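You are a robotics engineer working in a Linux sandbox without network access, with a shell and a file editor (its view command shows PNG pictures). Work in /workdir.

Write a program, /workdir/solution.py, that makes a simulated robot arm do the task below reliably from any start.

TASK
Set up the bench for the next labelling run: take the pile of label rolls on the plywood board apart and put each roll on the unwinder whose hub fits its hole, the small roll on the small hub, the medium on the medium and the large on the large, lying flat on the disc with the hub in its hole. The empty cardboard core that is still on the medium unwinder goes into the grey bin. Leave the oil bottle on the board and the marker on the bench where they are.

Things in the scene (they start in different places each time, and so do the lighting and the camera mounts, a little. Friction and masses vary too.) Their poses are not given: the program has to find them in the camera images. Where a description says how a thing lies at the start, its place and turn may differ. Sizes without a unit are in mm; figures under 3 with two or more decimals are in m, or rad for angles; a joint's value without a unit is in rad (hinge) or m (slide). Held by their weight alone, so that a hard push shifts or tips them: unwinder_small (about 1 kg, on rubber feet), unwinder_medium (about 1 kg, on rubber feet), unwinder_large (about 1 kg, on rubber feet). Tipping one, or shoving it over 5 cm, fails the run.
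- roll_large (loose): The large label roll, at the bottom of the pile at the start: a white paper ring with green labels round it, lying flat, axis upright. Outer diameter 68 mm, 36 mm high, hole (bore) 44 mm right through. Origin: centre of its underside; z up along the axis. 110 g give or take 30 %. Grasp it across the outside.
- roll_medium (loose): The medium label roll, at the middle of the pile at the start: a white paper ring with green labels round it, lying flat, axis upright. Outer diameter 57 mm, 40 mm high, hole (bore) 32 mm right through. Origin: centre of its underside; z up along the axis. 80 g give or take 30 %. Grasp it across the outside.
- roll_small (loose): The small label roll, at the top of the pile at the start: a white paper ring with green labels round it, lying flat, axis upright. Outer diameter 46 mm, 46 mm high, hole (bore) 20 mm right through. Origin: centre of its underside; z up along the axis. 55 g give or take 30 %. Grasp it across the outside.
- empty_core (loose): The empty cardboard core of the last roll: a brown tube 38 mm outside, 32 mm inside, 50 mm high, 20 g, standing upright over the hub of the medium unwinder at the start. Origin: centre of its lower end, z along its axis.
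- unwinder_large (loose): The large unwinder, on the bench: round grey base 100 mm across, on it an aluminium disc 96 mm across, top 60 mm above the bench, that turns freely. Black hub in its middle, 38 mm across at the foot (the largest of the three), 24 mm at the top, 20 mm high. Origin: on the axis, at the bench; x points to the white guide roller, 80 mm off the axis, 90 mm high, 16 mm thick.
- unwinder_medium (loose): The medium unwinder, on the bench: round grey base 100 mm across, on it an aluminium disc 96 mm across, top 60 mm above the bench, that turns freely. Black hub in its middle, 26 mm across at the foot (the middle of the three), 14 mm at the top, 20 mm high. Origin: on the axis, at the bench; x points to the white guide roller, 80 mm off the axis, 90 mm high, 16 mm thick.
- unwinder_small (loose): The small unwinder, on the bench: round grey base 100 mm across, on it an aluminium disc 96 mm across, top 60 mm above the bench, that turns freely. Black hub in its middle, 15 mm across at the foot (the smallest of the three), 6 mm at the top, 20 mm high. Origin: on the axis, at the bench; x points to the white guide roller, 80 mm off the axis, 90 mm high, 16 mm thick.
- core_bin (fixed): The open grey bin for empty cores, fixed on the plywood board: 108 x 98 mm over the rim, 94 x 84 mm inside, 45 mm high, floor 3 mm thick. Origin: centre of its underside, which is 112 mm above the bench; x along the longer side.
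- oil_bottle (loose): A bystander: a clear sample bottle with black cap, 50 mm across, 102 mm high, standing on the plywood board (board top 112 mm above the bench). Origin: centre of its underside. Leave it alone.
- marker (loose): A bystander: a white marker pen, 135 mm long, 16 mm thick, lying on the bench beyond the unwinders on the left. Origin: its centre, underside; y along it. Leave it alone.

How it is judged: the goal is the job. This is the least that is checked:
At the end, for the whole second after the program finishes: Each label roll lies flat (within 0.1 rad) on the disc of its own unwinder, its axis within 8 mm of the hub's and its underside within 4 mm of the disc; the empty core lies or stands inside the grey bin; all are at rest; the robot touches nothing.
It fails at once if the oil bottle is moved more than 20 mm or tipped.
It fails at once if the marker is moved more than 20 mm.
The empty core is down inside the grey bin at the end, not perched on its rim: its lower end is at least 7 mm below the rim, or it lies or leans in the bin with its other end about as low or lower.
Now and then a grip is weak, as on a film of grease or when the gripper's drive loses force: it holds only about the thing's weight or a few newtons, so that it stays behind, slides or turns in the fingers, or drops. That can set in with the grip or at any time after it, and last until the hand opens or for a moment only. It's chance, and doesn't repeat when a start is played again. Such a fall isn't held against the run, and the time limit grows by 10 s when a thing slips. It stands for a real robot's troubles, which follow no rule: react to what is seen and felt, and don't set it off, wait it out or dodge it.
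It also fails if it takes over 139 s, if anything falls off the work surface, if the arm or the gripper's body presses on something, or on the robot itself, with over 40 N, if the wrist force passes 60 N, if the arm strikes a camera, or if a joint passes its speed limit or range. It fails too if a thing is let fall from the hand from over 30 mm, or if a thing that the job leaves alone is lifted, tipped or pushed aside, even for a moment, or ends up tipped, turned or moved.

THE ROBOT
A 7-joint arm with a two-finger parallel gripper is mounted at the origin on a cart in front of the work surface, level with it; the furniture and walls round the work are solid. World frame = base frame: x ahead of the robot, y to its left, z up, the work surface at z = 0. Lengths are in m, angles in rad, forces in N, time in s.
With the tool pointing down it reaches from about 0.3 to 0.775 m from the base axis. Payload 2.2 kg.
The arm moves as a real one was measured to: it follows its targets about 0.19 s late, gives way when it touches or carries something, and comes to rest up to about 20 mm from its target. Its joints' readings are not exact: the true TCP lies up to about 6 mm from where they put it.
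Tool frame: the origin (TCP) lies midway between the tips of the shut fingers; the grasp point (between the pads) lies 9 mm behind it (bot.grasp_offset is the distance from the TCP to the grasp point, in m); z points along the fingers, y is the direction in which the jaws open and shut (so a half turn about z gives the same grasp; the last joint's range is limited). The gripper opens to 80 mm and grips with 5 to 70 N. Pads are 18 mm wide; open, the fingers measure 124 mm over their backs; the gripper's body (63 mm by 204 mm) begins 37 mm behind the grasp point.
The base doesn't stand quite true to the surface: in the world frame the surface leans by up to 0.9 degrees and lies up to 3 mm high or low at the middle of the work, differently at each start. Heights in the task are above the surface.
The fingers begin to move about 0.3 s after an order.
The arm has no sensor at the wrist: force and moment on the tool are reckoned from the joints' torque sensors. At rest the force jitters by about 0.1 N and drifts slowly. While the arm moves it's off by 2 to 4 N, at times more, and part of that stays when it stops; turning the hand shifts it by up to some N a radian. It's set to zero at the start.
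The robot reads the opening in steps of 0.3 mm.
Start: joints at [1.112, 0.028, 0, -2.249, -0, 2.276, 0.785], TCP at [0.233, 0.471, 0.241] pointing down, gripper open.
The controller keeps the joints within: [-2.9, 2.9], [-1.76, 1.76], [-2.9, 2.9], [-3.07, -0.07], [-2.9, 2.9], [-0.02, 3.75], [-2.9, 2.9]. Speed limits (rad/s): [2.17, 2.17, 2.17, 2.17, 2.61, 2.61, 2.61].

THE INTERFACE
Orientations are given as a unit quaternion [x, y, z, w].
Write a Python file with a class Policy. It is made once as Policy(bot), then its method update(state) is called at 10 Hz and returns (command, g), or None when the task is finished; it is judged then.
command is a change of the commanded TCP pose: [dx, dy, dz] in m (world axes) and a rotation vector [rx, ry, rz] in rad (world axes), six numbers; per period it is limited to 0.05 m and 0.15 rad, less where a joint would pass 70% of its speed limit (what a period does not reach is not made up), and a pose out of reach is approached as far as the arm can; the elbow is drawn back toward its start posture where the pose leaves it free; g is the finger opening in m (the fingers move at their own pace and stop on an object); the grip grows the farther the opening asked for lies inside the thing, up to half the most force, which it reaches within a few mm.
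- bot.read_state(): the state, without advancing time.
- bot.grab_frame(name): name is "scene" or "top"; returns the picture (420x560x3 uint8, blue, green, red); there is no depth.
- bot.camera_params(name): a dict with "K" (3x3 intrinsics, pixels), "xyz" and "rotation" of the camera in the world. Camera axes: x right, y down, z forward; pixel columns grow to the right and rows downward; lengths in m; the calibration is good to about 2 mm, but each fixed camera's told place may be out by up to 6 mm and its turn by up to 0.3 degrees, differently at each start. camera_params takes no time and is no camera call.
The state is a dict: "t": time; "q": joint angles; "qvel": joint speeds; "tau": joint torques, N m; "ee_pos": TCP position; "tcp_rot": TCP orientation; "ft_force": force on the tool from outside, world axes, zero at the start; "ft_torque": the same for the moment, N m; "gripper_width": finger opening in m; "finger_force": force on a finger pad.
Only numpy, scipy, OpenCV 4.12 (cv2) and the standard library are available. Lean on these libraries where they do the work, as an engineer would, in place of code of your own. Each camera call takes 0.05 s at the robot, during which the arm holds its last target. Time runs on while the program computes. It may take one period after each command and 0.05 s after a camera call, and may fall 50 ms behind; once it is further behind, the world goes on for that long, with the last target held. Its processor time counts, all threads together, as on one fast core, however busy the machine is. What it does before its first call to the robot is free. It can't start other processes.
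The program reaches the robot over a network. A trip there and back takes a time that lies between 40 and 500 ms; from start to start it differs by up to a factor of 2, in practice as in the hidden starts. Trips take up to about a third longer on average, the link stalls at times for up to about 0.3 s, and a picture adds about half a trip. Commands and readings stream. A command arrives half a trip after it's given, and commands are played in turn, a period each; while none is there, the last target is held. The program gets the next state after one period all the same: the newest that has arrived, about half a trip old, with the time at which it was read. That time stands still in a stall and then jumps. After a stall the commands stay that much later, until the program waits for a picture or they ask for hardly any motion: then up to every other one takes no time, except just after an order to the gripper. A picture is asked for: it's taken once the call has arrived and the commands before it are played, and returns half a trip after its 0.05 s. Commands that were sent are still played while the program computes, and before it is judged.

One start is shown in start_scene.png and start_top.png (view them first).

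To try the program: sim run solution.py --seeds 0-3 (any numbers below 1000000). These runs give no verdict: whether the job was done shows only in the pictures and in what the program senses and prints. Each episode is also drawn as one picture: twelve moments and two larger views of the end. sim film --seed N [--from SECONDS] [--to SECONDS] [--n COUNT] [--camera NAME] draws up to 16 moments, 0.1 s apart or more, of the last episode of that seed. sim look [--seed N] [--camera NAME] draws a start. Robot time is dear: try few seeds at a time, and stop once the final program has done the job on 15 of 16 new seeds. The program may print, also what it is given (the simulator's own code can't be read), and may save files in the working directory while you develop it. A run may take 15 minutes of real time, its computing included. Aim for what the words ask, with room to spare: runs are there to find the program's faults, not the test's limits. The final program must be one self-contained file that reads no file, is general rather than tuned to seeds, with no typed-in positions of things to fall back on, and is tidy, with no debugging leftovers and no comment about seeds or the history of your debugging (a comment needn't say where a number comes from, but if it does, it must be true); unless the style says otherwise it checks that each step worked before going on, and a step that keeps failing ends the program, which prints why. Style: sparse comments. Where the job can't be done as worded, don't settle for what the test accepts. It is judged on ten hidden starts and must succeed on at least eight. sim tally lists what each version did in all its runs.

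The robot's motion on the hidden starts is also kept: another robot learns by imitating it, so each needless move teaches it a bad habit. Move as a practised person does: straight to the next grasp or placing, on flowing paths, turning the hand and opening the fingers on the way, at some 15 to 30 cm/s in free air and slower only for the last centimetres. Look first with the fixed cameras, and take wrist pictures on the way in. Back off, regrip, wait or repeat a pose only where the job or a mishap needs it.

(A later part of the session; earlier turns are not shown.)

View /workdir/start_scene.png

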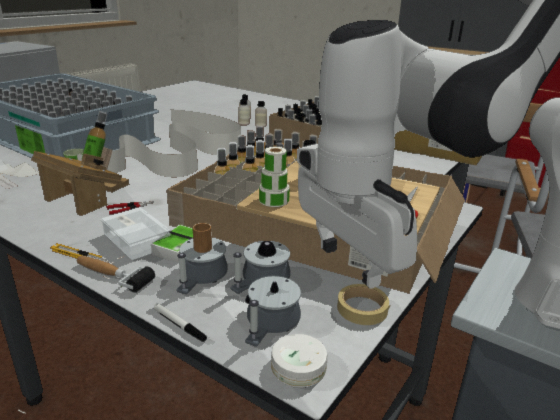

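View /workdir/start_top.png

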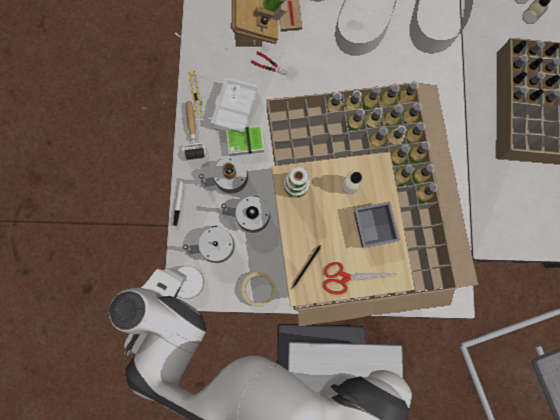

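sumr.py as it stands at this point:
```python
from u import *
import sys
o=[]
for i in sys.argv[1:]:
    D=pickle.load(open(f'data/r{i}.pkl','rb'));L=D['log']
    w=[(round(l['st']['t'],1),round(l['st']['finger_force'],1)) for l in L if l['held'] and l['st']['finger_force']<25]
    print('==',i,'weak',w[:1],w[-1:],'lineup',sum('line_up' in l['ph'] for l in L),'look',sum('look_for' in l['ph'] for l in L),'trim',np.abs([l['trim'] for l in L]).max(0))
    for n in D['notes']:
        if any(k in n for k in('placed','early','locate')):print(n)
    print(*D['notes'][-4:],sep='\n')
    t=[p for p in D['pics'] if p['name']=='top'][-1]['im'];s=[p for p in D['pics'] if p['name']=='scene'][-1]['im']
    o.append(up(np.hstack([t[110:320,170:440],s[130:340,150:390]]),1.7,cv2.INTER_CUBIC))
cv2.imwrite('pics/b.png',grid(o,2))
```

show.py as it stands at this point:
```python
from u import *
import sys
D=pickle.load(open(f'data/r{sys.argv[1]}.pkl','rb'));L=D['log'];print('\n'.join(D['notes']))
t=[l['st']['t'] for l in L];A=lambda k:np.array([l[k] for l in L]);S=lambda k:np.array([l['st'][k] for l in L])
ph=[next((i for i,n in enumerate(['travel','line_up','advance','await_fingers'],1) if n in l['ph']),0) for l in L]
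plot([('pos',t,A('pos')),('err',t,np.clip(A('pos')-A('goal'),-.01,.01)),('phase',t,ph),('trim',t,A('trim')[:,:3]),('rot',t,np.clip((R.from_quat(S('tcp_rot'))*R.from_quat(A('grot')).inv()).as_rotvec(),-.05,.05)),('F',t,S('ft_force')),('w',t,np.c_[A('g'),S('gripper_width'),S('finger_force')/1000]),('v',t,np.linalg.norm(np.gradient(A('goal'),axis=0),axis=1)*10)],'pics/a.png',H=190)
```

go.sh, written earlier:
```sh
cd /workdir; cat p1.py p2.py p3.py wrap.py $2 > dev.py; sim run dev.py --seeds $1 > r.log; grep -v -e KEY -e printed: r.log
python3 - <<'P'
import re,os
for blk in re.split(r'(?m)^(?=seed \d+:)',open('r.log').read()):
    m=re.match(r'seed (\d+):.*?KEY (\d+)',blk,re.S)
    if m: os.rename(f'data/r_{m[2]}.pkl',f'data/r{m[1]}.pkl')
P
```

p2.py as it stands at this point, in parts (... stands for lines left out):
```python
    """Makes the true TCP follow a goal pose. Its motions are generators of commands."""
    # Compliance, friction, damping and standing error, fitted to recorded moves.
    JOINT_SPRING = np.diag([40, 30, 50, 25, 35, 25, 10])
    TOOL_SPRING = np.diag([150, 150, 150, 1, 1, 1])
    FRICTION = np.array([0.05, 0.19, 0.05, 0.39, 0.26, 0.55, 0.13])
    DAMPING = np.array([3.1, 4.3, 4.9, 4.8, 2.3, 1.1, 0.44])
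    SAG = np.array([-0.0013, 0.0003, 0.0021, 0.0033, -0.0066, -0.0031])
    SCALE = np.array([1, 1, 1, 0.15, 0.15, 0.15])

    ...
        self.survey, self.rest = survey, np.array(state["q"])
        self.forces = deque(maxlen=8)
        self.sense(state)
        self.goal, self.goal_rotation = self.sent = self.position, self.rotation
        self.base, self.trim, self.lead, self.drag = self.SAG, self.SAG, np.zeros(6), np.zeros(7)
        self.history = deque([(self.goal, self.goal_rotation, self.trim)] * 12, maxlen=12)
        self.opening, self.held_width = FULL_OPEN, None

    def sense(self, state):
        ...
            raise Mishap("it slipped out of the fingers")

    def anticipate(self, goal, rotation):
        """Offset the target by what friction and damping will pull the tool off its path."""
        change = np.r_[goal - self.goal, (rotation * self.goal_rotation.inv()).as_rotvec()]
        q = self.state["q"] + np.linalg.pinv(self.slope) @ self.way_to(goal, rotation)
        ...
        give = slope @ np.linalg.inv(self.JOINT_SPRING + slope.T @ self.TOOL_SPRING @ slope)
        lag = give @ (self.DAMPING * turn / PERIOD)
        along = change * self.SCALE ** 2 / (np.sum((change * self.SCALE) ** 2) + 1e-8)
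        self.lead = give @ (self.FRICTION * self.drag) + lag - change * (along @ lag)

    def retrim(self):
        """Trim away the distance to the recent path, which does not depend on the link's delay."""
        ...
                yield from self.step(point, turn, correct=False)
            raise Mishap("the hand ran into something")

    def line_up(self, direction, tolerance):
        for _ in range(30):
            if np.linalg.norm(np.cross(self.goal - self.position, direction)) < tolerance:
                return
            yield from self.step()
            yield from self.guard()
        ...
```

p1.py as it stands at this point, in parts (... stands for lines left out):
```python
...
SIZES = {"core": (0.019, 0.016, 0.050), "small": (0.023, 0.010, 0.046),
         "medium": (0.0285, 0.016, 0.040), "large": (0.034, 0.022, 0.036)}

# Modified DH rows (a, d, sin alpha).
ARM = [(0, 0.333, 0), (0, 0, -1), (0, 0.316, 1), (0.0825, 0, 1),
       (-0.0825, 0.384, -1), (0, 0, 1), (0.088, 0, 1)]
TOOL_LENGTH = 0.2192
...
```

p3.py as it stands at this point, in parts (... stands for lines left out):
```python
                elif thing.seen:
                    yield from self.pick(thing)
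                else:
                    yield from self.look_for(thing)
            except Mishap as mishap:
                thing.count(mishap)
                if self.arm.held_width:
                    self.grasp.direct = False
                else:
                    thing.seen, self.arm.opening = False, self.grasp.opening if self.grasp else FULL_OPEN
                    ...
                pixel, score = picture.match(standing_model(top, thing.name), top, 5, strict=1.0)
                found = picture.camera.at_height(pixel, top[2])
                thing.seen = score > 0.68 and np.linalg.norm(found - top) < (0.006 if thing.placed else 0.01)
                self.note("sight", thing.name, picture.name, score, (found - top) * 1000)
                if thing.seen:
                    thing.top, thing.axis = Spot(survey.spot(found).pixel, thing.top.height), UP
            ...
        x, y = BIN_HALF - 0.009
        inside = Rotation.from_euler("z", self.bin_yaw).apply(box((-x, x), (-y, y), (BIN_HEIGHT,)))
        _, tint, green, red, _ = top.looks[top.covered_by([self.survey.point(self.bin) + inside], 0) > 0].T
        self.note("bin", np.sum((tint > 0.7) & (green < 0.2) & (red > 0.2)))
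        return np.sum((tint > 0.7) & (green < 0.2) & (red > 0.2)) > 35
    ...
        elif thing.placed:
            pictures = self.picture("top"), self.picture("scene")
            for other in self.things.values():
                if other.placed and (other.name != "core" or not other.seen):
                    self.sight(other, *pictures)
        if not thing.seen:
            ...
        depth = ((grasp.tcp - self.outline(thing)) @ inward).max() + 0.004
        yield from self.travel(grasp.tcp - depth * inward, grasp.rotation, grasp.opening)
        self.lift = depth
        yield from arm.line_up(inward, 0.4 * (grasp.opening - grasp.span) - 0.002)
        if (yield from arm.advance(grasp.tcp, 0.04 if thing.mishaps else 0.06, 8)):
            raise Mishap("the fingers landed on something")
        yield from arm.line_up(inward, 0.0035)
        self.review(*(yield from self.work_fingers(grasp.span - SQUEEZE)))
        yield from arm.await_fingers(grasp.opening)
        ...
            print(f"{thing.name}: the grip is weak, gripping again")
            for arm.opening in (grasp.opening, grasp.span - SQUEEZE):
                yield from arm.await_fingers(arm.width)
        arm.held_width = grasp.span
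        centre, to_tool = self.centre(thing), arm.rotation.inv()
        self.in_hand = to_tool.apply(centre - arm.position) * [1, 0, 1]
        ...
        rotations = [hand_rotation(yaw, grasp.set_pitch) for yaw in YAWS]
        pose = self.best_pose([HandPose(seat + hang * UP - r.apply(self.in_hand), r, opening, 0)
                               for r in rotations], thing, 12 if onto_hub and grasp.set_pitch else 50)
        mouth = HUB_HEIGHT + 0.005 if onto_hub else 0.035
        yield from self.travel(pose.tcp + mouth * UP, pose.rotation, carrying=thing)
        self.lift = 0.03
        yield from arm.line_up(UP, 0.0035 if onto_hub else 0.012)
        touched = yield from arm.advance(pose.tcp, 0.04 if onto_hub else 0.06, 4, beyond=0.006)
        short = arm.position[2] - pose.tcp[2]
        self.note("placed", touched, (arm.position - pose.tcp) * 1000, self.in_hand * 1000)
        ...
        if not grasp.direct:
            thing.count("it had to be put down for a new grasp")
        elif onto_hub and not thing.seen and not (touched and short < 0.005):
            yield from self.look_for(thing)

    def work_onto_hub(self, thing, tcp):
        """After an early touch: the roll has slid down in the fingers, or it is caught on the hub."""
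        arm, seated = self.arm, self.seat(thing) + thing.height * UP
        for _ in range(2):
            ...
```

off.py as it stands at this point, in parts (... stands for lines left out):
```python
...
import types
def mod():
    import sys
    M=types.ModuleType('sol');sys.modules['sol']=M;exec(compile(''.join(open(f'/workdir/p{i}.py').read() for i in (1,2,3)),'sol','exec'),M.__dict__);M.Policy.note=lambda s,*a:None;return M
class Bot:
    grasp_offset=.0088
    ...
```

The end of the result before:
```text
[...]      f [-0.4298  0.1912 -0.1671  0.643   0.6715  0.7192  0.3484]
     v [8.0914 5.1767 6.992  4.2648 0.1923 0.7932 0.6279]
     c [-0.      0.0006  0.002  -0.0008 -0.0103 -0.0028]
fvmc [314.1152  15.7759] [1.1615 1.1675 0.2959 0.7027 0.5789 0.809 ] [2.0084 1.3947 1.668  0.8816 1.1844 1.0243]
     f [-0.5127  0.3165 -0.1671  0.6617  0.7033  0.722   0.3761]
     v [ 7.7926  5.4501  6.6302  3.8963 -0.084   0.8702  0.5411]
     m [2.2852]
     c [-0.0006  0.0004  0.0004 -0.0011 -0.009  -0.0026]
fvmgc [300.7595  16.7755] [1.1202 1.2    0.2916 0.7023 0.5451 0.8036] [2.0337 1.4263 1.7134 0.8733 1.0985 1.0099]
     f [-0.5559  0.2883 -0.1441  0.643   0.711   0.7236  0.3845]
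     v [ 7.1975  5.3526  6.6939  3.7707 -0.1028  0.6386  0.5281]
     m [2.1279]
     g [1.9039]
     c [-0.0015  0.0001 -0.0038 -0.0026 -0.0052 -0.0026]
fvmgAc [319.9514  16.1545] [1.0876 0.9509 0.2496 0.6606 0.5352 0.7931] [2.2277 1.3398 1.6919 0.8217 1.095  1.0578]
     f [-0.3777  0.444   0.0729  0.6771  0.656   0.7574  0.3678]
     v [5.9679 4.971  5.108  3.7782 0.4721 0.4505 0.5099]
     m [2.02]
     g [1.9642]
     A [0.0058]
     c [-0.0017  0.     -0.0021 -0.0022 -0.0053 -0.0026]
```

```bash
cd /workdir; sed -i '/^for use in/,$d' ident4.py; cat >> ident4.py <<'E'
from scipy.optimize import lsq_linear
for kx,kr in((150,1),(200,5),(300,15)):
    C=J@np.linalg.inv(np.diag([40,30,50,25,35,25,10.])+JT@np.diag([kx]*3+[kr]*3)@J)
    A=np.concatenate([C*sg[:,None],C*v[:,None],C@JT[:,:,2:3]*m[:,None,None],np.tile(np.eye(6),(len(J),1,1))],2)*W[:,None];A=(P@A).reshape(-1,21)
    x=lsq_linear(A*ws[:,None]*1e3,b.ravel()*ws*1e3,(np.r_[[.03]*7,[0]*8,[-1]*6],10)).x;e=(A@x-b.ravel()).reshape(-1,6)*1000
    print(kx,kr,e[slow].std(0),e.std(0),x[:7],x[7:14],x[14:],sep='\n')
E
python3 ident4.py
```

```text
2317 delay [3.2  3.7  4.   4.45 5.8 ]
raw [2.8088 1.9398 0.624  1.222  1.0687 1.5117]
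150
1
[1.1226 1.2677 0.3175 0.9446 0.6952 0.9563]
[1.9525 1.3583 1.3925 0.8735 1.1679 1.0914]
[0.03   0.1442 0.03   0.3742 0.3484 0.5365 0.1571]
[4.3661 4.6571 6.1944 4.2918 2.4184 1.3821 0.5237]
[ 0.8883 -0.0012  0.0002  0.0003 -0.0013 -0.0079 -0.0033]
200
5
[1.1636 1.3098 0.3186 0.7887 0.6387 0.8915]
[1.9273 1.3629 1.4389 0.8028 1.1913 1.0259]
[0.03   0.2418 0.03   0.4585 0.4559 0.6151 0.211 ]
[4.3225 4.7697 7.1496 4.3305 2.323  1.221  0.5688]
[ 1.2749 -0.0011  0.0002  0.0003 -0.0011 -0.0079 -0.0029]
300
15
[1.2514 1.4167 0.3387 0.6444 0.5877 0.8259]
[1.935  1.4094 1.5653 0.8288 1.2054 0.9686]
[0.03   0.4256 0.0752 0.6052 0.5876 0.7273 0.2994]
[3.8041 5.144  8.3076 4.2259 1.8328 1.01   0.6934]
[ 2.0869 -0.001   0.0003  0.0002 -0.0007 -0.0088 -0.0022]
```

```bash
cd /workdir; python3 - <<'E'
def rep(s,a,b):
    assert a in s,a
    return s.replace(a,b)
s=open('p2.py').read()
s=rep(s,"[150, 150, 150, 1, 1, 1]","[200, 200, 200, 5, 5, 5]")
s=rep(s,"[0.05, 0.19, 0.05, 0.39, 0.26, 0.55, 0.13]","[0.03, 0.24, 0.03, 0.46, 0.46, 0.62, 0.21]")
s=rep(s,"[3.1, 4.3, 4.9, 4.8, 2.3, 1.1, 0.44]","[4.3, 4.8, 7.1, 4.3, 2.3, 1.2, 0.57]")
s=rep(s,"[-0.0013, 0.0003, 0.0021, 0.0033, -0.0066, -0.0031]","[-0.0011, 0.0002, 0.0003, -0.0011, -0.0079, -0.0029]")
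s=rep(s,"self.goal, self.goal_rotation = self.sent = self.position, self.rotation",'self.goal, self.goal_rotation = self.position, self.rotation\n        self.sent = state["ee_pos"], self.rotation')
s=rep(s,"self.opening, self.held_width = FULL_OPEN, None","self.opening, self.held_width, self.held_weight = FULL_OPEN, None, 0.0")
s=rep(s,"        self.lead = give @ (self.FRICTION * self.drag) + lag - change * (along @ lag)\n",'''        load = 1.3 * self.held_weight * slope[2] if self.held_width else 0
        self.lead = give @ (self.FRICTION * self.drag + load) + lag - change * (along @ lag)
        self.lead[:3] -= slope[:3] @ self.survey.part("joints")
''')
s=rep(s,"what friction and damping will pull","what friction, damping and load will pull")
s=rep(s,'''    def line_up(self, direction, tolerance):
        for _ in range(30):
            if np.linalg.norm(np.cross(self.goal - self.position, direction)) < tolerance:
''','''    def line_up(self, direction, tolerance, jaw_tolerance=np.inf):
        for _ in range(30):
            miss, jaw = self.goal - self.position, self.goal_rotation.apply([0, 1, 0])
            if np.linalg.norm(np.cross(miss, direction)) < tolerance and abs(miss @ jaw) < jaw_tolerance:
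''')
open('p2.py','w').write(s)
s=open('p1.py').read()
s=rep(s,"\n# Modified DH",'WEIGHTS = {"core": 0.2, "small": 0.55, "medium": 0.8, "large": 1.1}\n\n# Modified DH');open('p1.py','w').write(s)
s=open('p3.py').read()
s=rep(s,"inward, 0.4 * (grasp.opening - grasp.span) - 0.002)","inward, 0.007, 0.4 * (grasp.opening - grasp.span) - 0.0018)")
s=rep(s,"inward, 0.0035)","inward, 0.004)");s=rep(s,"0.0035 if onto_hub","0.004 if onto_hub")
s=rep(s,"arm.held_width = grasp.span","arm.held_width, arm.held_weight = grasp.span, WEIGHTS[thing.name]")
s=rep(s,"        mouth = HUB_HEIGHT + 0.005 if onto_hub else 0.035\n","");s=rep(s,"mouth * UP","(HUB_HEIGHT + 0.005) * UP")
s=rep(s,"0.04 if onto_hub else 0.06, 4,","0.04, 4,")
s=rep(s,"pose.tcp)\n\n        arm.held","pose.tcp)\n        elif short > 0.015:\n            yield from arm.advance(pose.tcp, 0.03, 7)\n\n        arm.held")
s=rep(s,'''            yield from self.look_for(thing)

    def work_onto''','''            yield from self.look_for(thing)
        else:
            thing.seen = False  # to be confirmed once the hand has left it

    def work_onto''')
s=rep(s,'if other.placed and (other.name != "core" or not other.seen):',"if other.placed and not other.seen:")
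open('p3.py','w').write(s)
E
cat > mk.py <<'E'
s=''.join(open(f'/workdir/p{i}.py').read() for i in (1,2,3)).replace("    def note(self, *a): pass\n\n","")
open('/workdir/solution.py','w').write(''.join(l for l in s.splitlines(True) if 'self.note(' not in l))
E
python3 mk.py; cat solution.py | sed -n '1,75p;/^class Thing/,$p'; awk 'length>108' solution.py; wc -l solution.py
```

```bash
cd /workdir; bash go.sh 28-31|grep -v drawn; python3 sumr.py {28..31}; bash go.sh 11 fault.py;  bash go.sh 14-15 fault.py; for i in 11 14 15; do echo == $i; python3 show.py $i|grep -v -e obs -e sight -e bin -e '0.27 -0.19'; done
```

```text
"""Put three label rolls on their unwinders and the empty core into the bin."""
from collections import deque
from dataclasses import dataclass
from functools import cache, partial
from itertools import product

import cv2
import numpy as np
from scipy.interpolate import make_interp_spline
from scipy.optimize import approx_fprime, differential_evolution
from scipy.spatial.transform import Rotation, Slerp

UP = np.array([0.0, 0.0, 1.0])
DISC_Z, BOARD_Z, HUB_HEIGHT = 0.060, 0.112, 0.020
BIN_HALF, BIN_HEIGHT, BIN_FLOOR = np.array([0.054, 0.049]), 0.045, 0.003
BOTTLE_RADIUS, BOTTLE_HEIGHT = 0.025, 0.102
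HUB_RADII = {"small": (0.0075, 0.003), "medium": (0.013, 0.007), "large": (0.019, 0.012)}
ROLLS = ("small", "medium", "large")
CARD = 0.0028  # wall of the cardboard tube inside a roll
# outer radius, bore radius, height
SIZES = {"core": (0.019, 0.016, 0.050), "small": (0.023, 0.010, 0.046),
         "medium": (0.0285, 0.016, 0.040), "large": (0.034, 0.022, 0.036)}
WEIGHTS = {"core": 0.2, "small": 0.55, "medium": 0.8, "large": 1.1}

# Modified DH rows (a, d, sin alpha).
ARM = [(0, 0.333, 0), (0, 0, -1), (0, 0.316, 1), (0.0825, 0, 1),
       (-0.0825, 0.384, -1), (0, 0, 1), (0.088, 0, 1)]
TOOL_LENGTH = 0.2192
JOINT_LOW = np.array([-2.9, -1.76, -2.9, -3.07, -2.9, -0.02, -2.9])
JOINT_HIGH = np.array([2.9, 1.76, 2.9, -0.6, 2.9, 3.75, 2.9])  # the elbow is kept bent
JOINT_SPARE = np.array([0.2, 0.2, 0.2, 0.12, 0.3, 0.15, 0.35])
# The dark round cap on the wrist, in the frame of the sixth link.
CAP_CENTRE, CAP_AXIS = np.array([0.0895, 0.0715, 0.002]), np.array([0.2, 0.98, 0])
CAP_RADIUS = 0.0334

PERIOD, FULL_OPEN, SQUEEZE, ATTEMPTS = 0.1, 0.08, 0.012, 5
SPEED, ACCELERATION, JOINT_RATE = 0.28, 0.7, 1.0
LOOKOUT = np.array([0.27, -0.19, 0.33])  # the arm hides nothing of the work from here
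YAWS = np.linspace(-np.pi, np.pi, 36, endpoint=False)


def look(bright=np.nan, tint=np.nan, green=np.nan, red=np.nan, dark=np.nan):
    """How a surface shows in the channels of a Picture; NaN is "don't care"."""
    return bright, tint, green, red, dark


ANY, NEUTRAL, TINTED = look(), look(tint=0, green=0, red=0), look(tint=1, green=0)
WHITE, GREY, BLACK = look(1, 0, 0, 0), look(0.4, 0, 0, 0), look(0.15, green=0, red=0)
BROWN, LABEL = look(0.4, 1, 0, 0.8), look(0.35, 0.8, 0.7, 0)


class Mishap(Exception):
    """A step did not work and may be tried again."""


class GiveUp(Exception):
    """The job cannot go on."""


def ramp(x, low, high):
    return np.clip((x - low) / (high - low), 0, 1)


def unit(v):
    return v / max(np.linalg.norm(v), 1e-9)


def wrap(angle, period):
    return (angle + period / 2) % period - period / 2


def link_frames(q):
    frame, frames = np.eye(4), []
    for (a, d, sa), angle in zip(ARM, q):
        ca, c, s = 1 - abs(sa), np.cos(angle), np.sin(angle)
class Thing:
    """A roll or the core: the centre of its upper end, and its axis towards that end."""
    name: str
    top: Spot
    axis: np.ndarray
    seen: bool = False
    placed: bool = False
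    mishaps: int = 0

    def __post_init__(self):
        self.radius, _, self.height = SIZES[self.name]

    def count(self, mishap):
        print(f"{self.name}: {mishap}")
        self.mishaps += 1
        if self.mishaps >= ATTEMPTS:
            raise GiveUp(f"{self.name} failed {ATTEMPTS} times, last because {mishap}")


@dataclass
class HandPose:
    tcp: np.ndarray
    rotation: Rotation
    opening: float
    cost: float


@dataclass
class Grasp(HandPose):
    span: float
    set_pitch: float  # pitch of the hand at which the thing is set down
    direct: bool  # False if the thing has to be put on the board and grasped anew


class Policy:
    def __init__(self, bot):
        cv2.setNumThreads(1)
        self.bot, self.survey = bot, Survey(bot)
        self.arm = self.grasp = None
        self.lift, self.board_surveyed = 0.0, False
        self.job = self.run()

    def update(self, state):
        if self.arm is None:
            self.arm = Arm(state, self.survey)
        self.arm.sense(state)
        try:
            return next(self.job, None)
        except GiveUp as reason:
            print(f"Stopped: {reason}.")
            return None

    def run(self):
        self.survey_bench()
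        things = self.things.values()
        while not all(thing.placed and thing.seen for thing in things):
            thing = min(things, key=lambda t: (t.placed, t.placed and t.seen))
            try:
                if self.arm.held_width:
                    yield from self.place(thing)
                elif thing.seen:
                    yield from self.pick(thing)
                else:
                    yield from self.look_for(thing)
            except Mishap as mishap:
                thing.count(mishap)
                if self.arm.held_width:
                    self.grasp.direct = False
                else:
                    thing.seen, self.arm.opening = False, self.grasp.opening if self.grasp else FULL_OPEN
                    yield from self.arm.await_fingers(self.arm.width)
        print("Done: each roll is on its unwinder and the core is in the bin.")

    # Seeing

    def picture(self, name):
        return Picture(name, self.bot.grab_frame(name), self.survey.camera(name))

    def survey_bench(self):
        survey = self.survey
        top, scene = self.picture("top"), self.picture("scene")
        for picture in (top, scene):
            survey.observe_hand(picture, self.arm.state, 13)
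        taken = []

        def find(what, model_at, height, least):
            middle = survey.MIDDLE + height * UP
            for score, place in survey.refresh(top).search(model_at, middle, 120):
                if score > least and all(np.linalg.norm((place - p)[:2]) > 0.05 for p in taken):
                    taken.append(place)
                    return place
            raise GiveUp(f"cannot find the {what}")

        self.hubs = {}
        for name in ("medium", "large", "small"):
            foot = find(f"{name} unwinder", partial(unwinder_model, name=name), DISC_Z, 0.5)
            self.hubs[name] = Spot(top.camera.project(foot), DISC_Z)
        bottle = find("oil bottle", bottle_model, BOARD_Z, 0.5)
        pile = find("pile of rolls", pile_model, BOARD_Z, 0.45)
        rough = find("bin", partial(bin_model, yaw=0), BOARD_Z, 0.4)
        (pixel, _), self.bin_yaw = max(((top.match(bin_model(rough, yaw), rough, 6), yaw)
                                        for yaw in np.arange(0, np.pi, 0.1)), key=lambda fit: fit[0][1])
        self.bin = Spot(pixel, BOARD_Z)

        def standing(name, foot, rise):
            return Thing(name, Spot(top.camera.project(foot + rise * UP), foot[2] + rise), UP)

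        self.things = {"core": standing("core", taken[0], SIZES["core"][2])}
        rise = sum(SIZES[name][2] for name in ROLLS)
        for name in ROLLS:
            self.things[name] = standing(name, pile, rise)
            rise -= SIZES[name][2]
        for name in ("core", "small"):
            self.sight(self.things[name], top)
        self.things["core"].seen = True
        for name in ("large", "small"):
            self.survey_hub(name, top, scene)
        self.first_pictures = top, scene
        self.first_outlines = [self.outline(thing) for thing in self.things.values()]
        self.map_fixtures(survey.refresh(top), survey.refresh(scene), pile, bottle)

    def survey_hub(self, name, top, scene):
        foot, model_at = self.survey.point(self.hubs[name]), partial(hub_model, name=name)
        pixel, score = self.survey.refresh(top).match(model_at(foot), foot, 12, strict=1.0)
        if score > 0.7:
            self.hubs[name] = Spot(pixel, DISC_Z)
            self.survey.observe_spot(scene, self.hubs[name], model_at, 10)

    def map_fixtures(self, top, scene, pile, bottle):
        foot, turn = self.survey.point(self.bin), Rotation.from_euler("z", self.bin_yaw)
        self.fixtures = Terrain.from_picture(top, np.vstack([circle(pile, 0.05), circle(foot, 0.05)]))
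        self.fixtures.add(circle(bottle, BOTTLE_RADIUS + 0.004), BOARD_Z + BOTTLE_HEIGHT + 0.004)
        corners = turn.apply(np.c_[[(1, 1), (1, -1), (-1, -1), (-1, 1)] * BIN_HALF, np.zeros(4)])
        for wall in np.stack([corners, np.roll(corners, 1, axis=0)], axis=1):
            self.fixtures.add(foot + np.vstack([wall, 0.92 * wall]), BOARD_Z + BIN_HEIGHT)
        for name, spot in self.hubs.items():
            foot = self.survey.point(spot) - DISC_Z * UP
            rollers = (roller_model(foot, yaw) for yaw in np.arange(0, 2 * np.pi, 0.17))
            roller = max(rollers, key=lambda m: top.scores(m, 1).max() + scene.scores(m, 1).max())
            self.fixtures.add(roller[-1][0], 0.09)
            self.fixtures.add(circle(foot, 0.05), DISC_Z)
            self.fixtures.add(circle(foot, HUB_RADII[name][0]), DISC_Z + HUB_HEIGHT)

    def sight(self, thing, *pictures):
        """Check that the thing stands about where it should, and note exactly where."""
        survey = self.survey
        for picture in map(survey.refresh, pictures):
            if thing.placed and thing.name == "core":
                thing.seen = picture.name == "top" and self.core_in_bin(picture)
            elif picture.name == "top" or self.board_surveyed or thing.top.height < BOARD_Z:
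                top = self.seat(thing) + thing.height * UP if thing.placed else survey.point(thing.top)
                pixel, score = picture.match(standing_model(top, thing.name), top, 5, strict=1.0)
                found = picture.camera.at_height(pixel, top[2])
                thing.seen = score > 0.68 and np.linalg.norm(found - top) < (0.006 if thing.placed else 0.01)
                if thing.seen:
                    thing.top, thing.axis = Spot(survey.spot(found).pixel, thing.top.height), UP
            if thing.seen:
                return

    def core_in_bin(self, top):
        x, y = BIN_HALF - 0.009
        inside = Rotation.from_euler("z", self.bin_yaw).apply(box((-x, x), (-y, y), (BIN_HEIGHT,)))
        _, tint, green, red, _ = top.looks[top.covered_by([self.survey.point(self.bin) + inside], 0) > 0].T
        return np.sum((tint > 0.7) & (green < 0.2) & (red > 0.2)) > 35

    def look_for(self, thing):
        """Back off and look; if that does not settle it, move the arm out of the cameras' way."""
        arm = self.arm
        if self.lift:
            yield from self.travel(arm.goal - arm.goal_rotation.apply(UP) * (self.lift + 0.045),
                                   arm.goal_rotation)
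        if not thing.placed and thing.mishaps < 2:
            self.sight(thing, self.picture("scene"))
        elif thing.placed:
            pictures = self.picture("top"), self.picture("scene")
            for other in self.things.values():
                if other.placed and not other.seen:
                    self.sight(other, *pictures)
        if not thing.seen:
            pose = self.best_pose([HandPose(LOOKOUT, hand_rotation(yaw), arm.opening, 0) for yaw in YAWS])
            yield from self.travel(pose.tcp, pose.rotation)
            self.find_everything()

    def find_everything(self):
        survey, top = self.survey, self.picture("top")
        for _ in range(8):
            before, scene, top = top, self.picture("scene"), self.picture("top")
            if np.sum(np.abs(top.looks - before.looks)[..., 1:3].max(axis=2) > 0.6) < 8:
                break
        pictures, lost, standing = (top, scene), [], []
        for thing in self.things.values():
            thing.seen = False
            if thing.name == "core" and self.core_in_bin(top):
                self.put(thing, self.seat(thing), True)
            self.sight(thing, *(pictures if thing.placed else [top]))
            place = survey.point(thing.top)
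            buried = any(np.linalg.norm(foot - place) < 0.03 for foot in standing)
            if thing.seen or buried:
                standing.append(place - thing.height * UP)
            else:
                lost.append(thing)
        for name in ROLLS:
            if not self.things[name].placed:
                self.survey_hub(name, top, scene)
        while lost:
            thing = lost.pop(0)
            self.locate(thing, pictures, lost)
            foot = self.outline(thing).min(axis=0)[2] * UP + self.centre(thing) * [1, 1, 0]
            for other in list(lost):
                if np.linalg.norm(foot - survey.point(other.top)) < 0.03:
                    lost.remove(other)
                    foot = survey.point(other.top) - other.height * UP

    def locate(self, thing, pictures, lost):
        """Find a thing that may lie anywhere and any way up."""
        known = [self.outline(other) for other in self.things.values()
                 if other is not thing and other not in lost]
        views, floors = [], (pictures[0].floor() | self.first_pictures[0].floor(), 0)
        for picture, first, floor in zip(pictures, self.first_pictures, floors):
            evidence = self.survey.refresh(picture).evidence(first, self.first_outlines)
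            evidence[picture.covered_by(known, 1) + floor > 0] = -0.05
            views.append((picture.camera, evidence))
        score, centre, axis = TubeFinder(thing.name, views, self.terrain(thing)).find()
        if score < 0.15:
            raise GiveUp(f"{thing.name} is nowhere to be seen")
        thing.top, thing.axis = self.survey.spot(centre + thing.height / 2 * axis), axis
        miss, was_placed = centre - self.seat(thing), thing.placed
        if thing.name == "core":
            across = Rotation.from_euler("z", -self.bin_yaw).apply(miss)[:2]
            thing.placed = np.all(np.abs(across) < BIN_HALF - 0.02)
        else:
            thing.placed = axis[2] > 0.99 and np.linalg.norm(miss - thing.height / 2 * UP) < 0.006
        if axis[2] > 0.98 and thing.name != "core":
            self.sight(thing, pictures[0])
        thing.seen = True
        if was_placed and not thing.placed:
            thing.count("it is not in its place")

    # Planning

    def centre(self, thing):
        return self.survey.point(thing.top) - thing.height / 2 * thing.axis

    def outline(self, thing):
        return cone(self.survey.point(thing.top), thing.radius, thing.radius, -thing.height, thing.axis)

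    def seat(self, thing):
        if thing.name == "core":
            return self.survey.point(self.bin) + BIN_FLOOR * UP
        return self.survey.point(self.hubs[thing.name])

    def put(self, thing, seat, placed):
        thing.top = self.survey.spot(seat + thing.height * UP)
        thing.axis, thing.placed, thing.seen = UP, placed, False

    def terrain(self, without=None):
        terrain = Terrain(self.fixtures.heights)
        for thing in self.things.values():
            if thing is not without:
                outline = self.outline(thing)
                terrain.add(outline, outline[:, 2].max())
        return terrain

    def best_pose(self, poses, thing=None, worst=50):
        """The reachable pose with most room, least turning and the jaws side-on to the camera."""
        arm, terrain, eye = self.arm, self.terrain(thing), self.survey.camera("scene").position

        def hand_cost(pose):
            end_on = pose.rotation.apply([0, 1, 0]) @ unit(eye - pose.tcp)
            turn = (pose.rotation * arm.goal_rotation.inv()).magnitude()
            room = terrain.crowding(pose.tcp + pose.rotation.apply(hand_points(pose.opening)))
            return pose.cost + room + 0.8 * turn + 1.6 * end_on ** 2

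        costs = [hand_cost(pose) for pose in poses]
        best, least, shares = None, worst, np.minimum(np.arange(1, 15) / 12, 1)
        for i in np.argsort(costs):
            if costs[i] >= least:
                break
            joints, miss = joint_path(arm.state["q"], arm.goal + np.outer(shares, poses[i].tcp - arm.goal),
                                      turning(arm.goal_rotation, poses[i].rotation, shares), arm.rest)
            spare = np.minimum(joints - JOINT_LOW, JOINT_HIGH - joints)[3:]
            if miss < 0.005 and np.all(spare > JOINT_SPARE):
                wrist = cone(link_frames(joints[-1])[5, :3, 3], 0.11, 0.06, -0.07)
                cost = costs[i] + terrain.crowding(wrist)
                if cost < least:
                    best, least = poses[i], cost
        if best is None:
            raise Mishap("the hand has no room there")
        return best

    @staticmethod
    def holds(thing):
        """(yaw, pitch, the thing's slant in the hand, grasp point from its centre, tight, by its ends)"""
        tilt, heading = np.arccos(min(thing.axis[2], 1)), np.arctan2(thing.axis[1], thing.axis[0])
        if tilt < 0.15:
            pitches = (0,) if thing.top.height > DISC_Z else (0, -0.35, 0.35)
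            for yaw, pitch, tight in product(YAWS, pitches, (False, True)):
                depth = 0.004 if tight else min(0.36 * thing.height, 0.016)
                yield yaw, pitch, pitch, (thing.height / 2 - depth) * UP, tight, False
            return
        for side, pitch, tight in product((1, -1), np.linspace(-0.8, 0.8, 9), (False, True)):
            for along in (0, -0.25, 0.25) if tight else (0,):
                point = along * thing.height * thing.axis + (0.008 if tight else 0.003) * UP
                yield heading + (1 - side) * np.pi / 2, pitch, pitch - side * tilt, point, tight, False
            if tilt > 1.4:
                point = (thing.radius - (0.003 if tight else 0.007)) * UP
                yield heading + side * np.pi / 2, pitch, 0, point, tight, True

    def grasps(self, thing):
        centre, core, options = self.centre(thing), thing.name == "core", []
        for yaw, pitch, slant, point, tight, by_ends in self.holds(thing):
            rotation, span = hand_rotation(yaw, pitch), thing.height if by_ends else 2 * thing.radius
            upright = not by_ends and not core and abs(wrap(slant, np.pi)) < 1.0
            set_pitch = wrap(slant, np.pi if upright else np.pi / 2)
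            cost = abs(pitch) + 3 * abs(set_pitch) + 2 * by_ends + 8 * tight + 12 * (not upright and not core)
            options.append(Grasp(centre + point + rotation.apply(UP) * self.bot.grasp_offset, rotation,
                                 min(FULL_OPEN, span + (0.014 if tight else 0.026)), cost, span,
                                 set_pitch, upright or core))
        return options

    # Handling

    def travel(self, end, rotation, opening=None, carrying=None):
        shape = hand_points(opening or self.arm.width)
        if carrying:
            shape = np.vstack([shape, self.load])
        lift, self.lift = self.lift, 0.0
        yield from self.arm.travel(end, rotation, self.terrain(carrying), shape, lift, opening)

    def work_fingers(self, opening):
        """Order the fingers and use the pause for a picture from each camera."""
        self.arm.opening = opening
        yield from self.arm.hold()
        top = self.picture("top")
        self.survey.observe_hand(top, self.bot.read_state(), 6)
        return top, self.picture("scene")

    def review(self, top, scene):
        """Confirm what has been placed, and measure the uppermost roll that has not."""
        for thing in self.things.values():
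            if thing.placed and not thing.seen:
                self.sight(thing, scene, top)
            elif not thing.placed and thing.name != "core":
                if not thing.seen:
                    self.sight(thing, top, scene)
                if thing.seen and not self.board_surveyed and not thing.mishaps:
                    model_at = partial(standing_model, name=thing.name)
                    self.board_surveyed = self.survey.observe_spot(scene, thing.top, model_at, 5)
                return

    def pick(self, thing):
        arm = self.arm
        grasp = self.grasp = self.best_pose(self.grasps(thing), thing)
        inward = grasp.rotation.apply(UP)
        depth = ((grasp.tcp - self.outline(thing)) @ inward).max() + 0.004
        yield from self.travel(grasp.tcp - depth * inward, grasp.rotation, grasp.opening)
        self.lift = depth
        yield from arm.line_up(inward, 0.007, 0.4 * (grasp.opening - grasp.span) - 0.0018)
        if (yield from arm.advance(grasp.tcp, 0.04 if thing.mishaps else 0.06, 8)):
            raise Mishap("the fingers landed on something")
        yield from arm.line_up(inward, 0.004)
        self.review(*(yield from self.work_fingers(grasp.span - SQUEEZE)))
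        yield from arm.await_fingers(grasp.opening)
        if abs(arm.width - grasp.span) > 0.005:
            raise Mishap("the fingers did not close on it")
        if not (yield from arm.feel_firm_grip()):
            print(f"{thing.name}: the grip is weak, gripping again")
            for arm.opening in (grasp.opening, grasp.span - SQUEEZE):
                yield from arm.await_fingers(arm.width)
        arm.held_width, arm.held_weight = grasp.span, WEIGHTS[thing.name]
        centre, to_tool = self.centre(thing), arm.rotation.inv()
        self.in_hand = to_tool.apply(centre - arm.position) * [1, 0, 1]
        self.load = self.in_hand + to_tool.apply(self.outline(thing)[::2] - centre)
        self.lift = HUB_HEIGHT + 0.008 if centre[2] < BOARD_Z else 0.012

    def place(self, thing):
        arm, grasp, core = self.arm, self.grasp, thing.name == "core"
        seat = self.seat(thing) if grasp.direct else self.terrain(thing).roomiest(self.fixtures.wood)
        onto_hub = grasp.direct and not core
        hang = hand_rotation(0, grasp.set_pitch).apply(self.load - self.in_hand)[:, 2].max()
        opening = min(FULL_OPEN, grasp.span + (0.01 if core else 0.016))
        rotations = [hand_rotation(yaw, grasp.set_pitch) for yaw in YAWS]
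        pose = self.best_pose([HandPose(seat + hang * UP - r.apply(self.in_hand), r, opening, 0)
                               for r in rotations], thing, 12 if onto_hub and grasp.set_pitch else 50)
        yield from self.travel(pose.tcp + (HUB_HEIGHT + 0.005) * UP, pose.rotation, carrying=thing)
        self.lift = 0.03
        yield from arm.line_up(UP, 0.004 if onto_hub else 0.012)
        touched = yield from arm.advance(pose.tcp, 0.04, 4, beyond=0.006)
        short = arm.position[2] - pose.tcp[2]
        if onto_hub and short > 0.009:
            yield from self.work_onto_hub(thing, pose.tcp)
        elif short > 0.015:
            yield from arm.advance(pose.tcp, 0.03, 7)

        arm.held_width = None
        top, scene = yield from self.work_fingers(opening)
        self.put(thing, seat, grasp.direct)
        if core:
            self.survey_hub("medium", top, scene)
        self.review(top, scene)
        yield from arm.await_fingers(grasp.span)
        if not grasp.direct:
            thing.count("it had to be put down for a new grasp")
        elif onto_hub and not thing.seen and not (touched and short < 0.005):
            yield from self.look_for(thing)
        else:
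            thing.seen = False  # to be confirmed once the hand has left it

    def work_onto_hub(self, thing, tcp):
        """After an early touch: the roll has slid down in the fingers, or it is caught on the hub."""
        arm, seated = self.arm, self.seat(thing) + thing.height * UP
        for _ in range(2):
            scene, short = self.picture("scene"), arm.position[2] - tcp[2]
            pixel, score = scene.match(standing_model(seated, thing.name), seated, 16, strict=1.0)
            if score > 0.55:
                if np.linalg.norm(scene.camera.at_height(pixel, seated[2]) - seated) < 0.012:
                    return
                miss = scene.camera.at_height(pixel, seated[2] + short) - seated
                tcp = tcp - np.clip(miss, -0.009, 0.009) * [1, 1, 0]
            yield from arm.advance(tcp + (short + 0.008) * UP, 0.04, 12)
            yield from arm.line_up(UP, 0.0025)
            yield from arm.advance(tcp, 0.03, 5, beyond=0.004)
            if arm.position[2] - tcp[2] < 0.011:
                return
        raise Mishap("it does not go onto the hub")
                thing.seen = score > 0.68 and np.linalg.norm(found - top) < (0.006 if thing.placed else 0.01)
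            cost = abs(pitch) + 3 * abs(set_pitch) + 2 * by_ends + 8 * tight + 12 * (not upright and not core)
1169 solution.py
```

```text
seed 28: ran (35.48 s, 1.42 s of it while the program computed)
  peaks (forces smoothed over 0.04 s; joint_speed as a share of its limit): {'wrist_N': 5.19, 'joint_speed': 0.39}
    Done: each roll is on its unwinder and the core is in the bin.
seed 29: ran (38.37 s, 1.42 s of it while the program computed)
  peaks (forces smoothed over 0.04 s; joint_speed as a share of its limit): {'wrist_N': 6.71, 'joint_speed': 0.35}
    Done: each roll is on its unwinder and the core is in the bin.
seed 30: ran (34.9 s, 1.38 s of it while the program computed)
  peaks (forces smoothed over 0.04 s; joint_speed as a share of its limit): {'wrist_N': 8.56, 'joint_speed': 0.37}
    Done: each roll is on its unwinder and the core is in the bin.
seed 31: ran (35.68 s, 1.44 s of it while the program computed)
  peaks (forces smoothed over 0.04 s; joint_speed as a share of its limit): {'wrist_N': 9.86, 'joint_speed': 0.35}
    Done: each roll is on its unwinder and the core is in the bin.
4 run
== 28 weak [] [] lineup 1 look 12 trim [0.0042 0.0027 0.0019 0.01   0.0126 0.0094]
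  9.5 placed True [-0.022  0.065 -0.897] [-0.974  0.    -0.801]
 16.8 placed True [ 1.058 -0.473 -0.206] [ 0.649  0.    -4.071]
 24.4 placed True [ 0.822 -0.665  0.59 ] [-0.011  0.    -5.785]
 32.0 placed True [ 1.296  0.275 -0.833] [-0.475  0.    -6.237]
      obs top [0.39  0.348 0.363] [-0.051 -0.149]
 32.1 sight large scene 0.801 [ 0.583  3.301 -0.   ]
 33.8 sight large top 0.000 [ 2.683 -0.159  0.   ]
 33.8 sight large scene 0.857 [1.48  2.209 0.   ]
== 29 weak [] [] lineup 0 look 12 trim [0.0026 0.0022 0.0022 0.0093 0.0109 0.007 ]
  8.2 placed True [0.267 0.229 3.28 ] [-2.211  0.     0.147]
 16.5 placed True [ 1.571  0.279 -4.595] [-0.961  0.    -4.452]
 25.4 placed True [ 0.903 -0.061 -3.089] [ 0.148  0.    -7.224]
 34.9 placed False [ 0.696 -0.945 -2.585] [-0.191  0.    -6.395]
      obs top [0.629 0.303 0.36 ] [0.077 0.307]
 35.0 sight large scene 0.809 [-2.972  1.992  0.   ]
 36.8 sight large top 0.000 [14.439 14.24   0.   ]
 36.8 sight large scene 0.741 [-2.805  1.486  0.   ]
== 30 weak [] [] lineup 0 look 12 trim [0.0034 0.0019 0.0021 0.0086 0.0123 0.013 ]
  8.8 placed True [-0.45   0.278  2.559] [-0.954  0.    -0.525]
 16.1 placed True [ 0.405 -0.859  0.319] [ 0.55   0.    -4.514]
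 24.0 placed True [ 0.63  -0.032 -0.744] [-0.725 -0.    -6.707]
 31.4 placed True [-0.041 -0.292 -0.397] [ 0.147  0.    -6.018]
      obs top [0.514 0.357 0.362] [-0.054  0.112]
 31.5 sight large scene 0.931 [-0.11   0.073  0.   ]
 33.2 sight large top 0.000 [14.008 14.461  0.   ]
 33.2 sight large scene 0.980 [-0.199  0.288  0.   ]
== 31 weak [] [] lineup 1 look 12 trim [0.0041 0.0027 0.002  0.0155 0.0122 0.0103]
  9.7 placed True [ 0.497  0.089 -2.745] [-1.377 -0.    -0.729]
 17.4 placed True [ 0.62  -0.457  1.074] [ 0.522  0.    -3.006]
 24.8 placed True [ 0.685 -0.505 -0.466] [-0.712 -0.    -5.768]
 32.1 placed True [ 0.88  -0.135 -1.854] [-0.773  0.    -6.17 ]
      obs top [0.391 0.306 0.362] [ 0.076 -0.153]
 32.2 sight large scene 0.790 [0.367 2.592 0.   ]
 34.0 sight large top 0.000 [11.836 10.173  0.   ]
 34.0 sight large scene 0.810 [0.914 2.257 0.   ]
seed 11: ran (74.66 s, 3.81 s of it while the program computed)
  peaks (forces smoothed over 0.04 s; joint_speed as a share of its limit): {'wrist_N': 6.12, 'joint_speed': 0.49}
    small: it slipped out of the fingers
    medium: it slipped out of the fingers
    large: it slipped out of the fingers
    Done: each roll is on its unwinder and the core is in the bin.
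seed 11 drawn, picture: /workdir/pics/film_58_11.png
1 run
seed 14: ran (81.71 s, 4.59 s of it while the program computed)
  peaks (forces smoothed over 0.04 s; joint_speed as a share of its limit): {'wrist_N': 8.14, 'joint_speed': 0.45}
    small: it slipped out of the fingers
    small: it had to be put down for a new grasp
    small: the hand has no room there
    small: it had to be put down for a new grasp
    small: the grip is weak, gripping again
    medium: it slipped out of the fingers
    large: it slipped out of the fingers
    Stopped: large is nowhere to be seen.
seed 15: ran (74.28 s, 4.33 s of it while the program computed)
  peaks (forces smoothed over 0.04 s; joint_speed as a share of its limit): {'wrist_N': 13.77, 'joint_speed': 0.58}
    small: it slipped out of the fingers
    small: it had to be put down for a new grasp
    medium: it slipped out of the fingers
    medium: the hand has no room there
    medium: the hand has no room there
    medium: the hand has no room there
    medium: the hand has no room there
    Stopped: medium failed 5 times, last because the hand has no room there.
seed 14 drawn, picture: /workdir/pics/film_60_14.png
seed 15 drawn, picture: /workdir/pics/film_60_15.png
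2 run
== 11
  0.0 pose [0.619 0.303 0.084] [1.92 0.  ] 1.079 [0.024 0.024 0.004]
  5.9 grip 0.038 34.947 [ 0.947 -0.837 -2.695]
  5.9 pose [0.533 0.065 0.137] [2.269 0.   ] 2.420 [ 0.013 -0.002 -0.02 ]
  9.1 placed True [-0.268  0.282 -1.212] [-0.815  0.    -1.728]
  9.7 pose [ 0.416 -0.091  0.209] [2.269 0.   ] 0.142 [0.061 0.021 0.021]
 12.9 grip 0.044 34.961 [-0.245 -1.717 -1.689]
 12.9 pose [0.378 0.325 0.078] [2.269 0.   ] 0.054 [0.018 0.018 0.018]
 13.1 DROP 3
 17.6 locate small 0.260 [ 0.411 -0.033  0.135] [0.043 0.999 0.   ]
 17.6 pose [ 0.411 -0.038  0.131] [1.527 0.6  ] 11.516 [-0.002 -0.002 -0.011]
 23.7 grip 0.045 35.001 [-0.374  1.076 -0.509]
 23.7 pose [0.376 0.33  0.077] [ 1.745 -0.971] 2.503 [0.009 0.001 0.001]
 28.4 placed True [-0.742  0.057  1.418] [ 0.274  0.    -5.968]
 29.1 pose [ 0.416 -0.091  0.164] [1.92 0.  ] 0.790 [0.052 0.017 0.017]
 33.1 grip 0.056 34.968 [-0.434 -0.039 -1.347]
 33.1 pose [0.62  0.302 0.074] [2.094 0.   ] 0.369 [0.014 0.014 0.008]
 33.4 DROP 4
 37.8 locate medium 0.771 [ 0.447 -0.035  0.14 ] [0.862 0.508 0.   ]
 37.8 pose [ 0.452 -0.032  0.137] [ 0.533 -0.8  ] 7.242 [ 0.005  0.005 -0.017]
 44.3 grip 0.057 34.998 [-0.608 -1.082 -0.262]
 44.3 pose [0.621 0.299 0.073] [1.745 0.771] 2.356 [0.006 0.006 0.006]
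 50.1 placed True [-0.234  0.803  3.058] [-1.238 -0.    -6.118]
 50.8 pose [ 0.417 -0.094  0.126] [1.92 0.  ] 0.633 [0.014 0.014 0.014]
 55.5 grip 0.068 34.967 [-0.756 -0.489 -1.724]
 55.5 pose [0.503 0.366 0.07 ] [2.094 0.   ] 0.318 [0.01 0.01 0.01]
 56.2 DROP 8
 60.1 locate large 0.966 [0.416 0.068 0.146] [ 0.987 -0.16   0.   ]
 60.1 pose [0.411 0.069 0.142] [ 2.981 -0.6  ] 5.554 [0.024 0.009 0.009]
 65.9 grip 0.068 35.004 [-2.435 -0.239 -0.326]
 65.9 pose [0.508 0.365 0.068] [2.967 0.971] 10.349 [ 0.    -0.015 -0.022]
 71.0 placed True [ 0.19   1.833 -0.21 ] [-3.452  0.    -7.934]
== 14
  0.0 pose [0.618 0.329 0.085] [1.92 0.  ] 1.060 [0.025 0.025 0.005]
  5.7 grip 0.036 34.918 [-1.093  1.114 -1.529]
  5.7 pose [0.494 0.037 0.139] [1.92 0.  ] 3.710 [ 0.015 -0.018 -0.018]
  9.2 placed True [-0.209 -0.103 -0.658] [-1.823  0.    -0.89 ]
  9.8 pose [ 0.499 -0.085  0.209] [1.92 0.  ] 0.012 [0.037 0.021 0.021]
 13.0 grip 0.045 34.963 [-0.689 -0.62  -2.397]
 13.0 pose [0.511 0.265 0.078] [1.745 0.   ] 0.392 [0.018 0.018 0.018]
 13.2 DROP 3
 16.9 locate small 0.385 [ 0.542 -0.046  0.135] [0.786 0.618 0.   ]
 16.9 pose [ 0.533 -0.053  0.134] [0.667 0.   ] 43.321 [-0.008 -0.023 -0.054]
 23.2 grip 0.045 26.243 [0.687 0.446 0.485]
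 23.2 pose [0.573 0.144 0.135] [1.396 0.   ] 1.264 [0.023 0.023 0.023]
 26.6 placed True [-0.592  0.245  0.73 ] [10.798 -0.    -0.314]
 31.0 locate small 0.794 [0.576 0.16  0.135] [0.051 0.999 0.   ]
 31.0 pose [0.575 0.153 0.132] [1.52 0.8 ] 4.273 [0.013 0.013 0.013]
 37.9 grip 0.047 33.499 [-0.019 -1.153 -0.998]
 37.9 pose [0.571 0.156 0.128] [ 2.793 -0.771] 2.455 [0.009 0.009 0.004]
 42.1 placed True [-1.881  0.685  1.169] [ 2.085  0.    -7.849]
 42.7 pose [0.575 0.158 0.133] [2.269 0.   ] 1.071 [0.021 0.021 0.009]
 46.5 grip 0.045 11.038 [-0.647 -0.246  0.594]
 47.7 pose [0.51  0.265 0.082] [2.094 0.   ] 0.452 [0.016 0.016 0.016]
 49.9 placed True [ 2.158  0.952 12.071] [ 0.051  0.    -1.215]
 49.9 early 0.930 [ 0.001  0.001 -0.   ] 0.012
 50.7 pose [ 0.498 -0.083  0.166] [2.618 0.   ] 1.049 [0.054 0.017 0.009]
 54.5 grip 0.056 35.000 [-0.224 -0.344 -3.674]
 54.5 pose [0.618 0.329 0.074] [2.443 0.   ] 0.329 [0.014 0.014 0.008]
 55.2 DROP 8
 59.6 locate medium 0.860 [0.629 0.107 0.132] [ 0. -0.  1.]
 59.6 pose [0.628 0.107 0.129] [2.094 0.   ] 0.015 [0.017 0.017 0.017]
 65.6 grip 0.056 34.966 [ 0.627 -0.352 -3.583]
 65.6 pose [0.619 0.329 0.074] [2.269 0.   ] 0.205 [0.014 0.014 0.014]
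 69.0 placed True [ 1.051 -0.137 -1.561] [ 0.718 -0.    -6.795]
 69.7 pose [ 0.5   -0.082  0.127] [2.618 0.   ] 2.439 [ 0.015  0.015 -0.03 ]
 73.6 grip 0.067 35.000 [-0.287  0.2   -4.088]
 73.6 pose [0.385 0.32  0.07 ] [1.745 0.   ] 1.018 [0.01 0.01 0.01]
 74.6 DROP 11
 78.5 locate large 0.140 [0.426 0.243 0.017] [ 0. -0.  1.]
== 15
  0.0 pose [0.583 0.419 0.086] [2.094 0.   ] 1.095 [0.026 0.026 0.006]
  5.7 grip 0.037 34.922 [-0.739  0.195 -1.851]
  5.7 pose [ 0.451 -0.055  0.139] [2.094 0.   ] 3.847 [ 0.027 -0.018 -0.018]
 10.4 placed False [-0.501  0.099 -6.546] [-1.579  0.    -0.905]
 11.2 pose [0.502 0.109 0.207] [2.094 0.   ] 0.001 [0.067 0.021 0.021]
 14.5 grip 0.045 34.956 [-0.197 -0.641 -2.15 ]
 14.5 pose [0.384 0.34  0.08 ] [2.094 0.   ] 0.006 [0.02 0.02 0.02]
 14.9 DROP 5
 19.1 locate small 0.462 [0.647 0.327 0.023] [-0.431  0.903  0.   ]
 19.1 pose [0.647 0.327 0.017] [2.016 0.   ] 15.433 [0.001 0.001 0.001]
 26.2 grip 0.045 34.834 [0.729 0.259 2.436]
 26.2 pose [0.59  0.045 0.132] [2.094 0.   ] 0.473 [0.02 0.02 0.02]
 30.2 placed True [-0.264  1.182 -3.78 ] [ 0.167 -0.    -3.458]
 34.3 locate small 0.488 [0.591 0.046 0.135] [ 0.553 -0.833  0.   ]
 34.3 pose [0.594 0.042 0.13 ] [2.157 0.6  ] 7.424 [ 0.013 -0.015 -0.015]
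 41.0 grip 0.045 34.936 [-0.031 -0.235 -0.818]
 41.0 pose [0.383 0.346 0.078] [ 1.745 -0.971] 1.787 [0.01  0.01  0.004]
 45.2 placed True [-1.537  2.803 20.469] [ 1.374  0.    -7.105]
 45.2 early 0.960 [ 0.016 -0.015 -0.   ] 0.020
 49.3 pose [0.503 0.11  0.162] [2.094 0.   ] 0.822 [0.05  0.017 0.017]
 53.5 grip 0.056 36.233 [-1.123  0.553 -2.64 ]
 53.5 pose [0.583 0.418 0.076] [2.094 0.   ] 0.148 [0.016 0.016 0.016]
 54.5 DROP 11
 59.2 locate medium 0.666 [0.619 0.279 0.029] [-0.794  0.607  0.   ]
 59.2 pose [0.615 0.275 0.043] [0.918 0.6  ] 49.114 [-0.024 -0.031 -0.064]
 72.7 grip 0.040 35.000 [ 0.401  0.732 -0.923]
```

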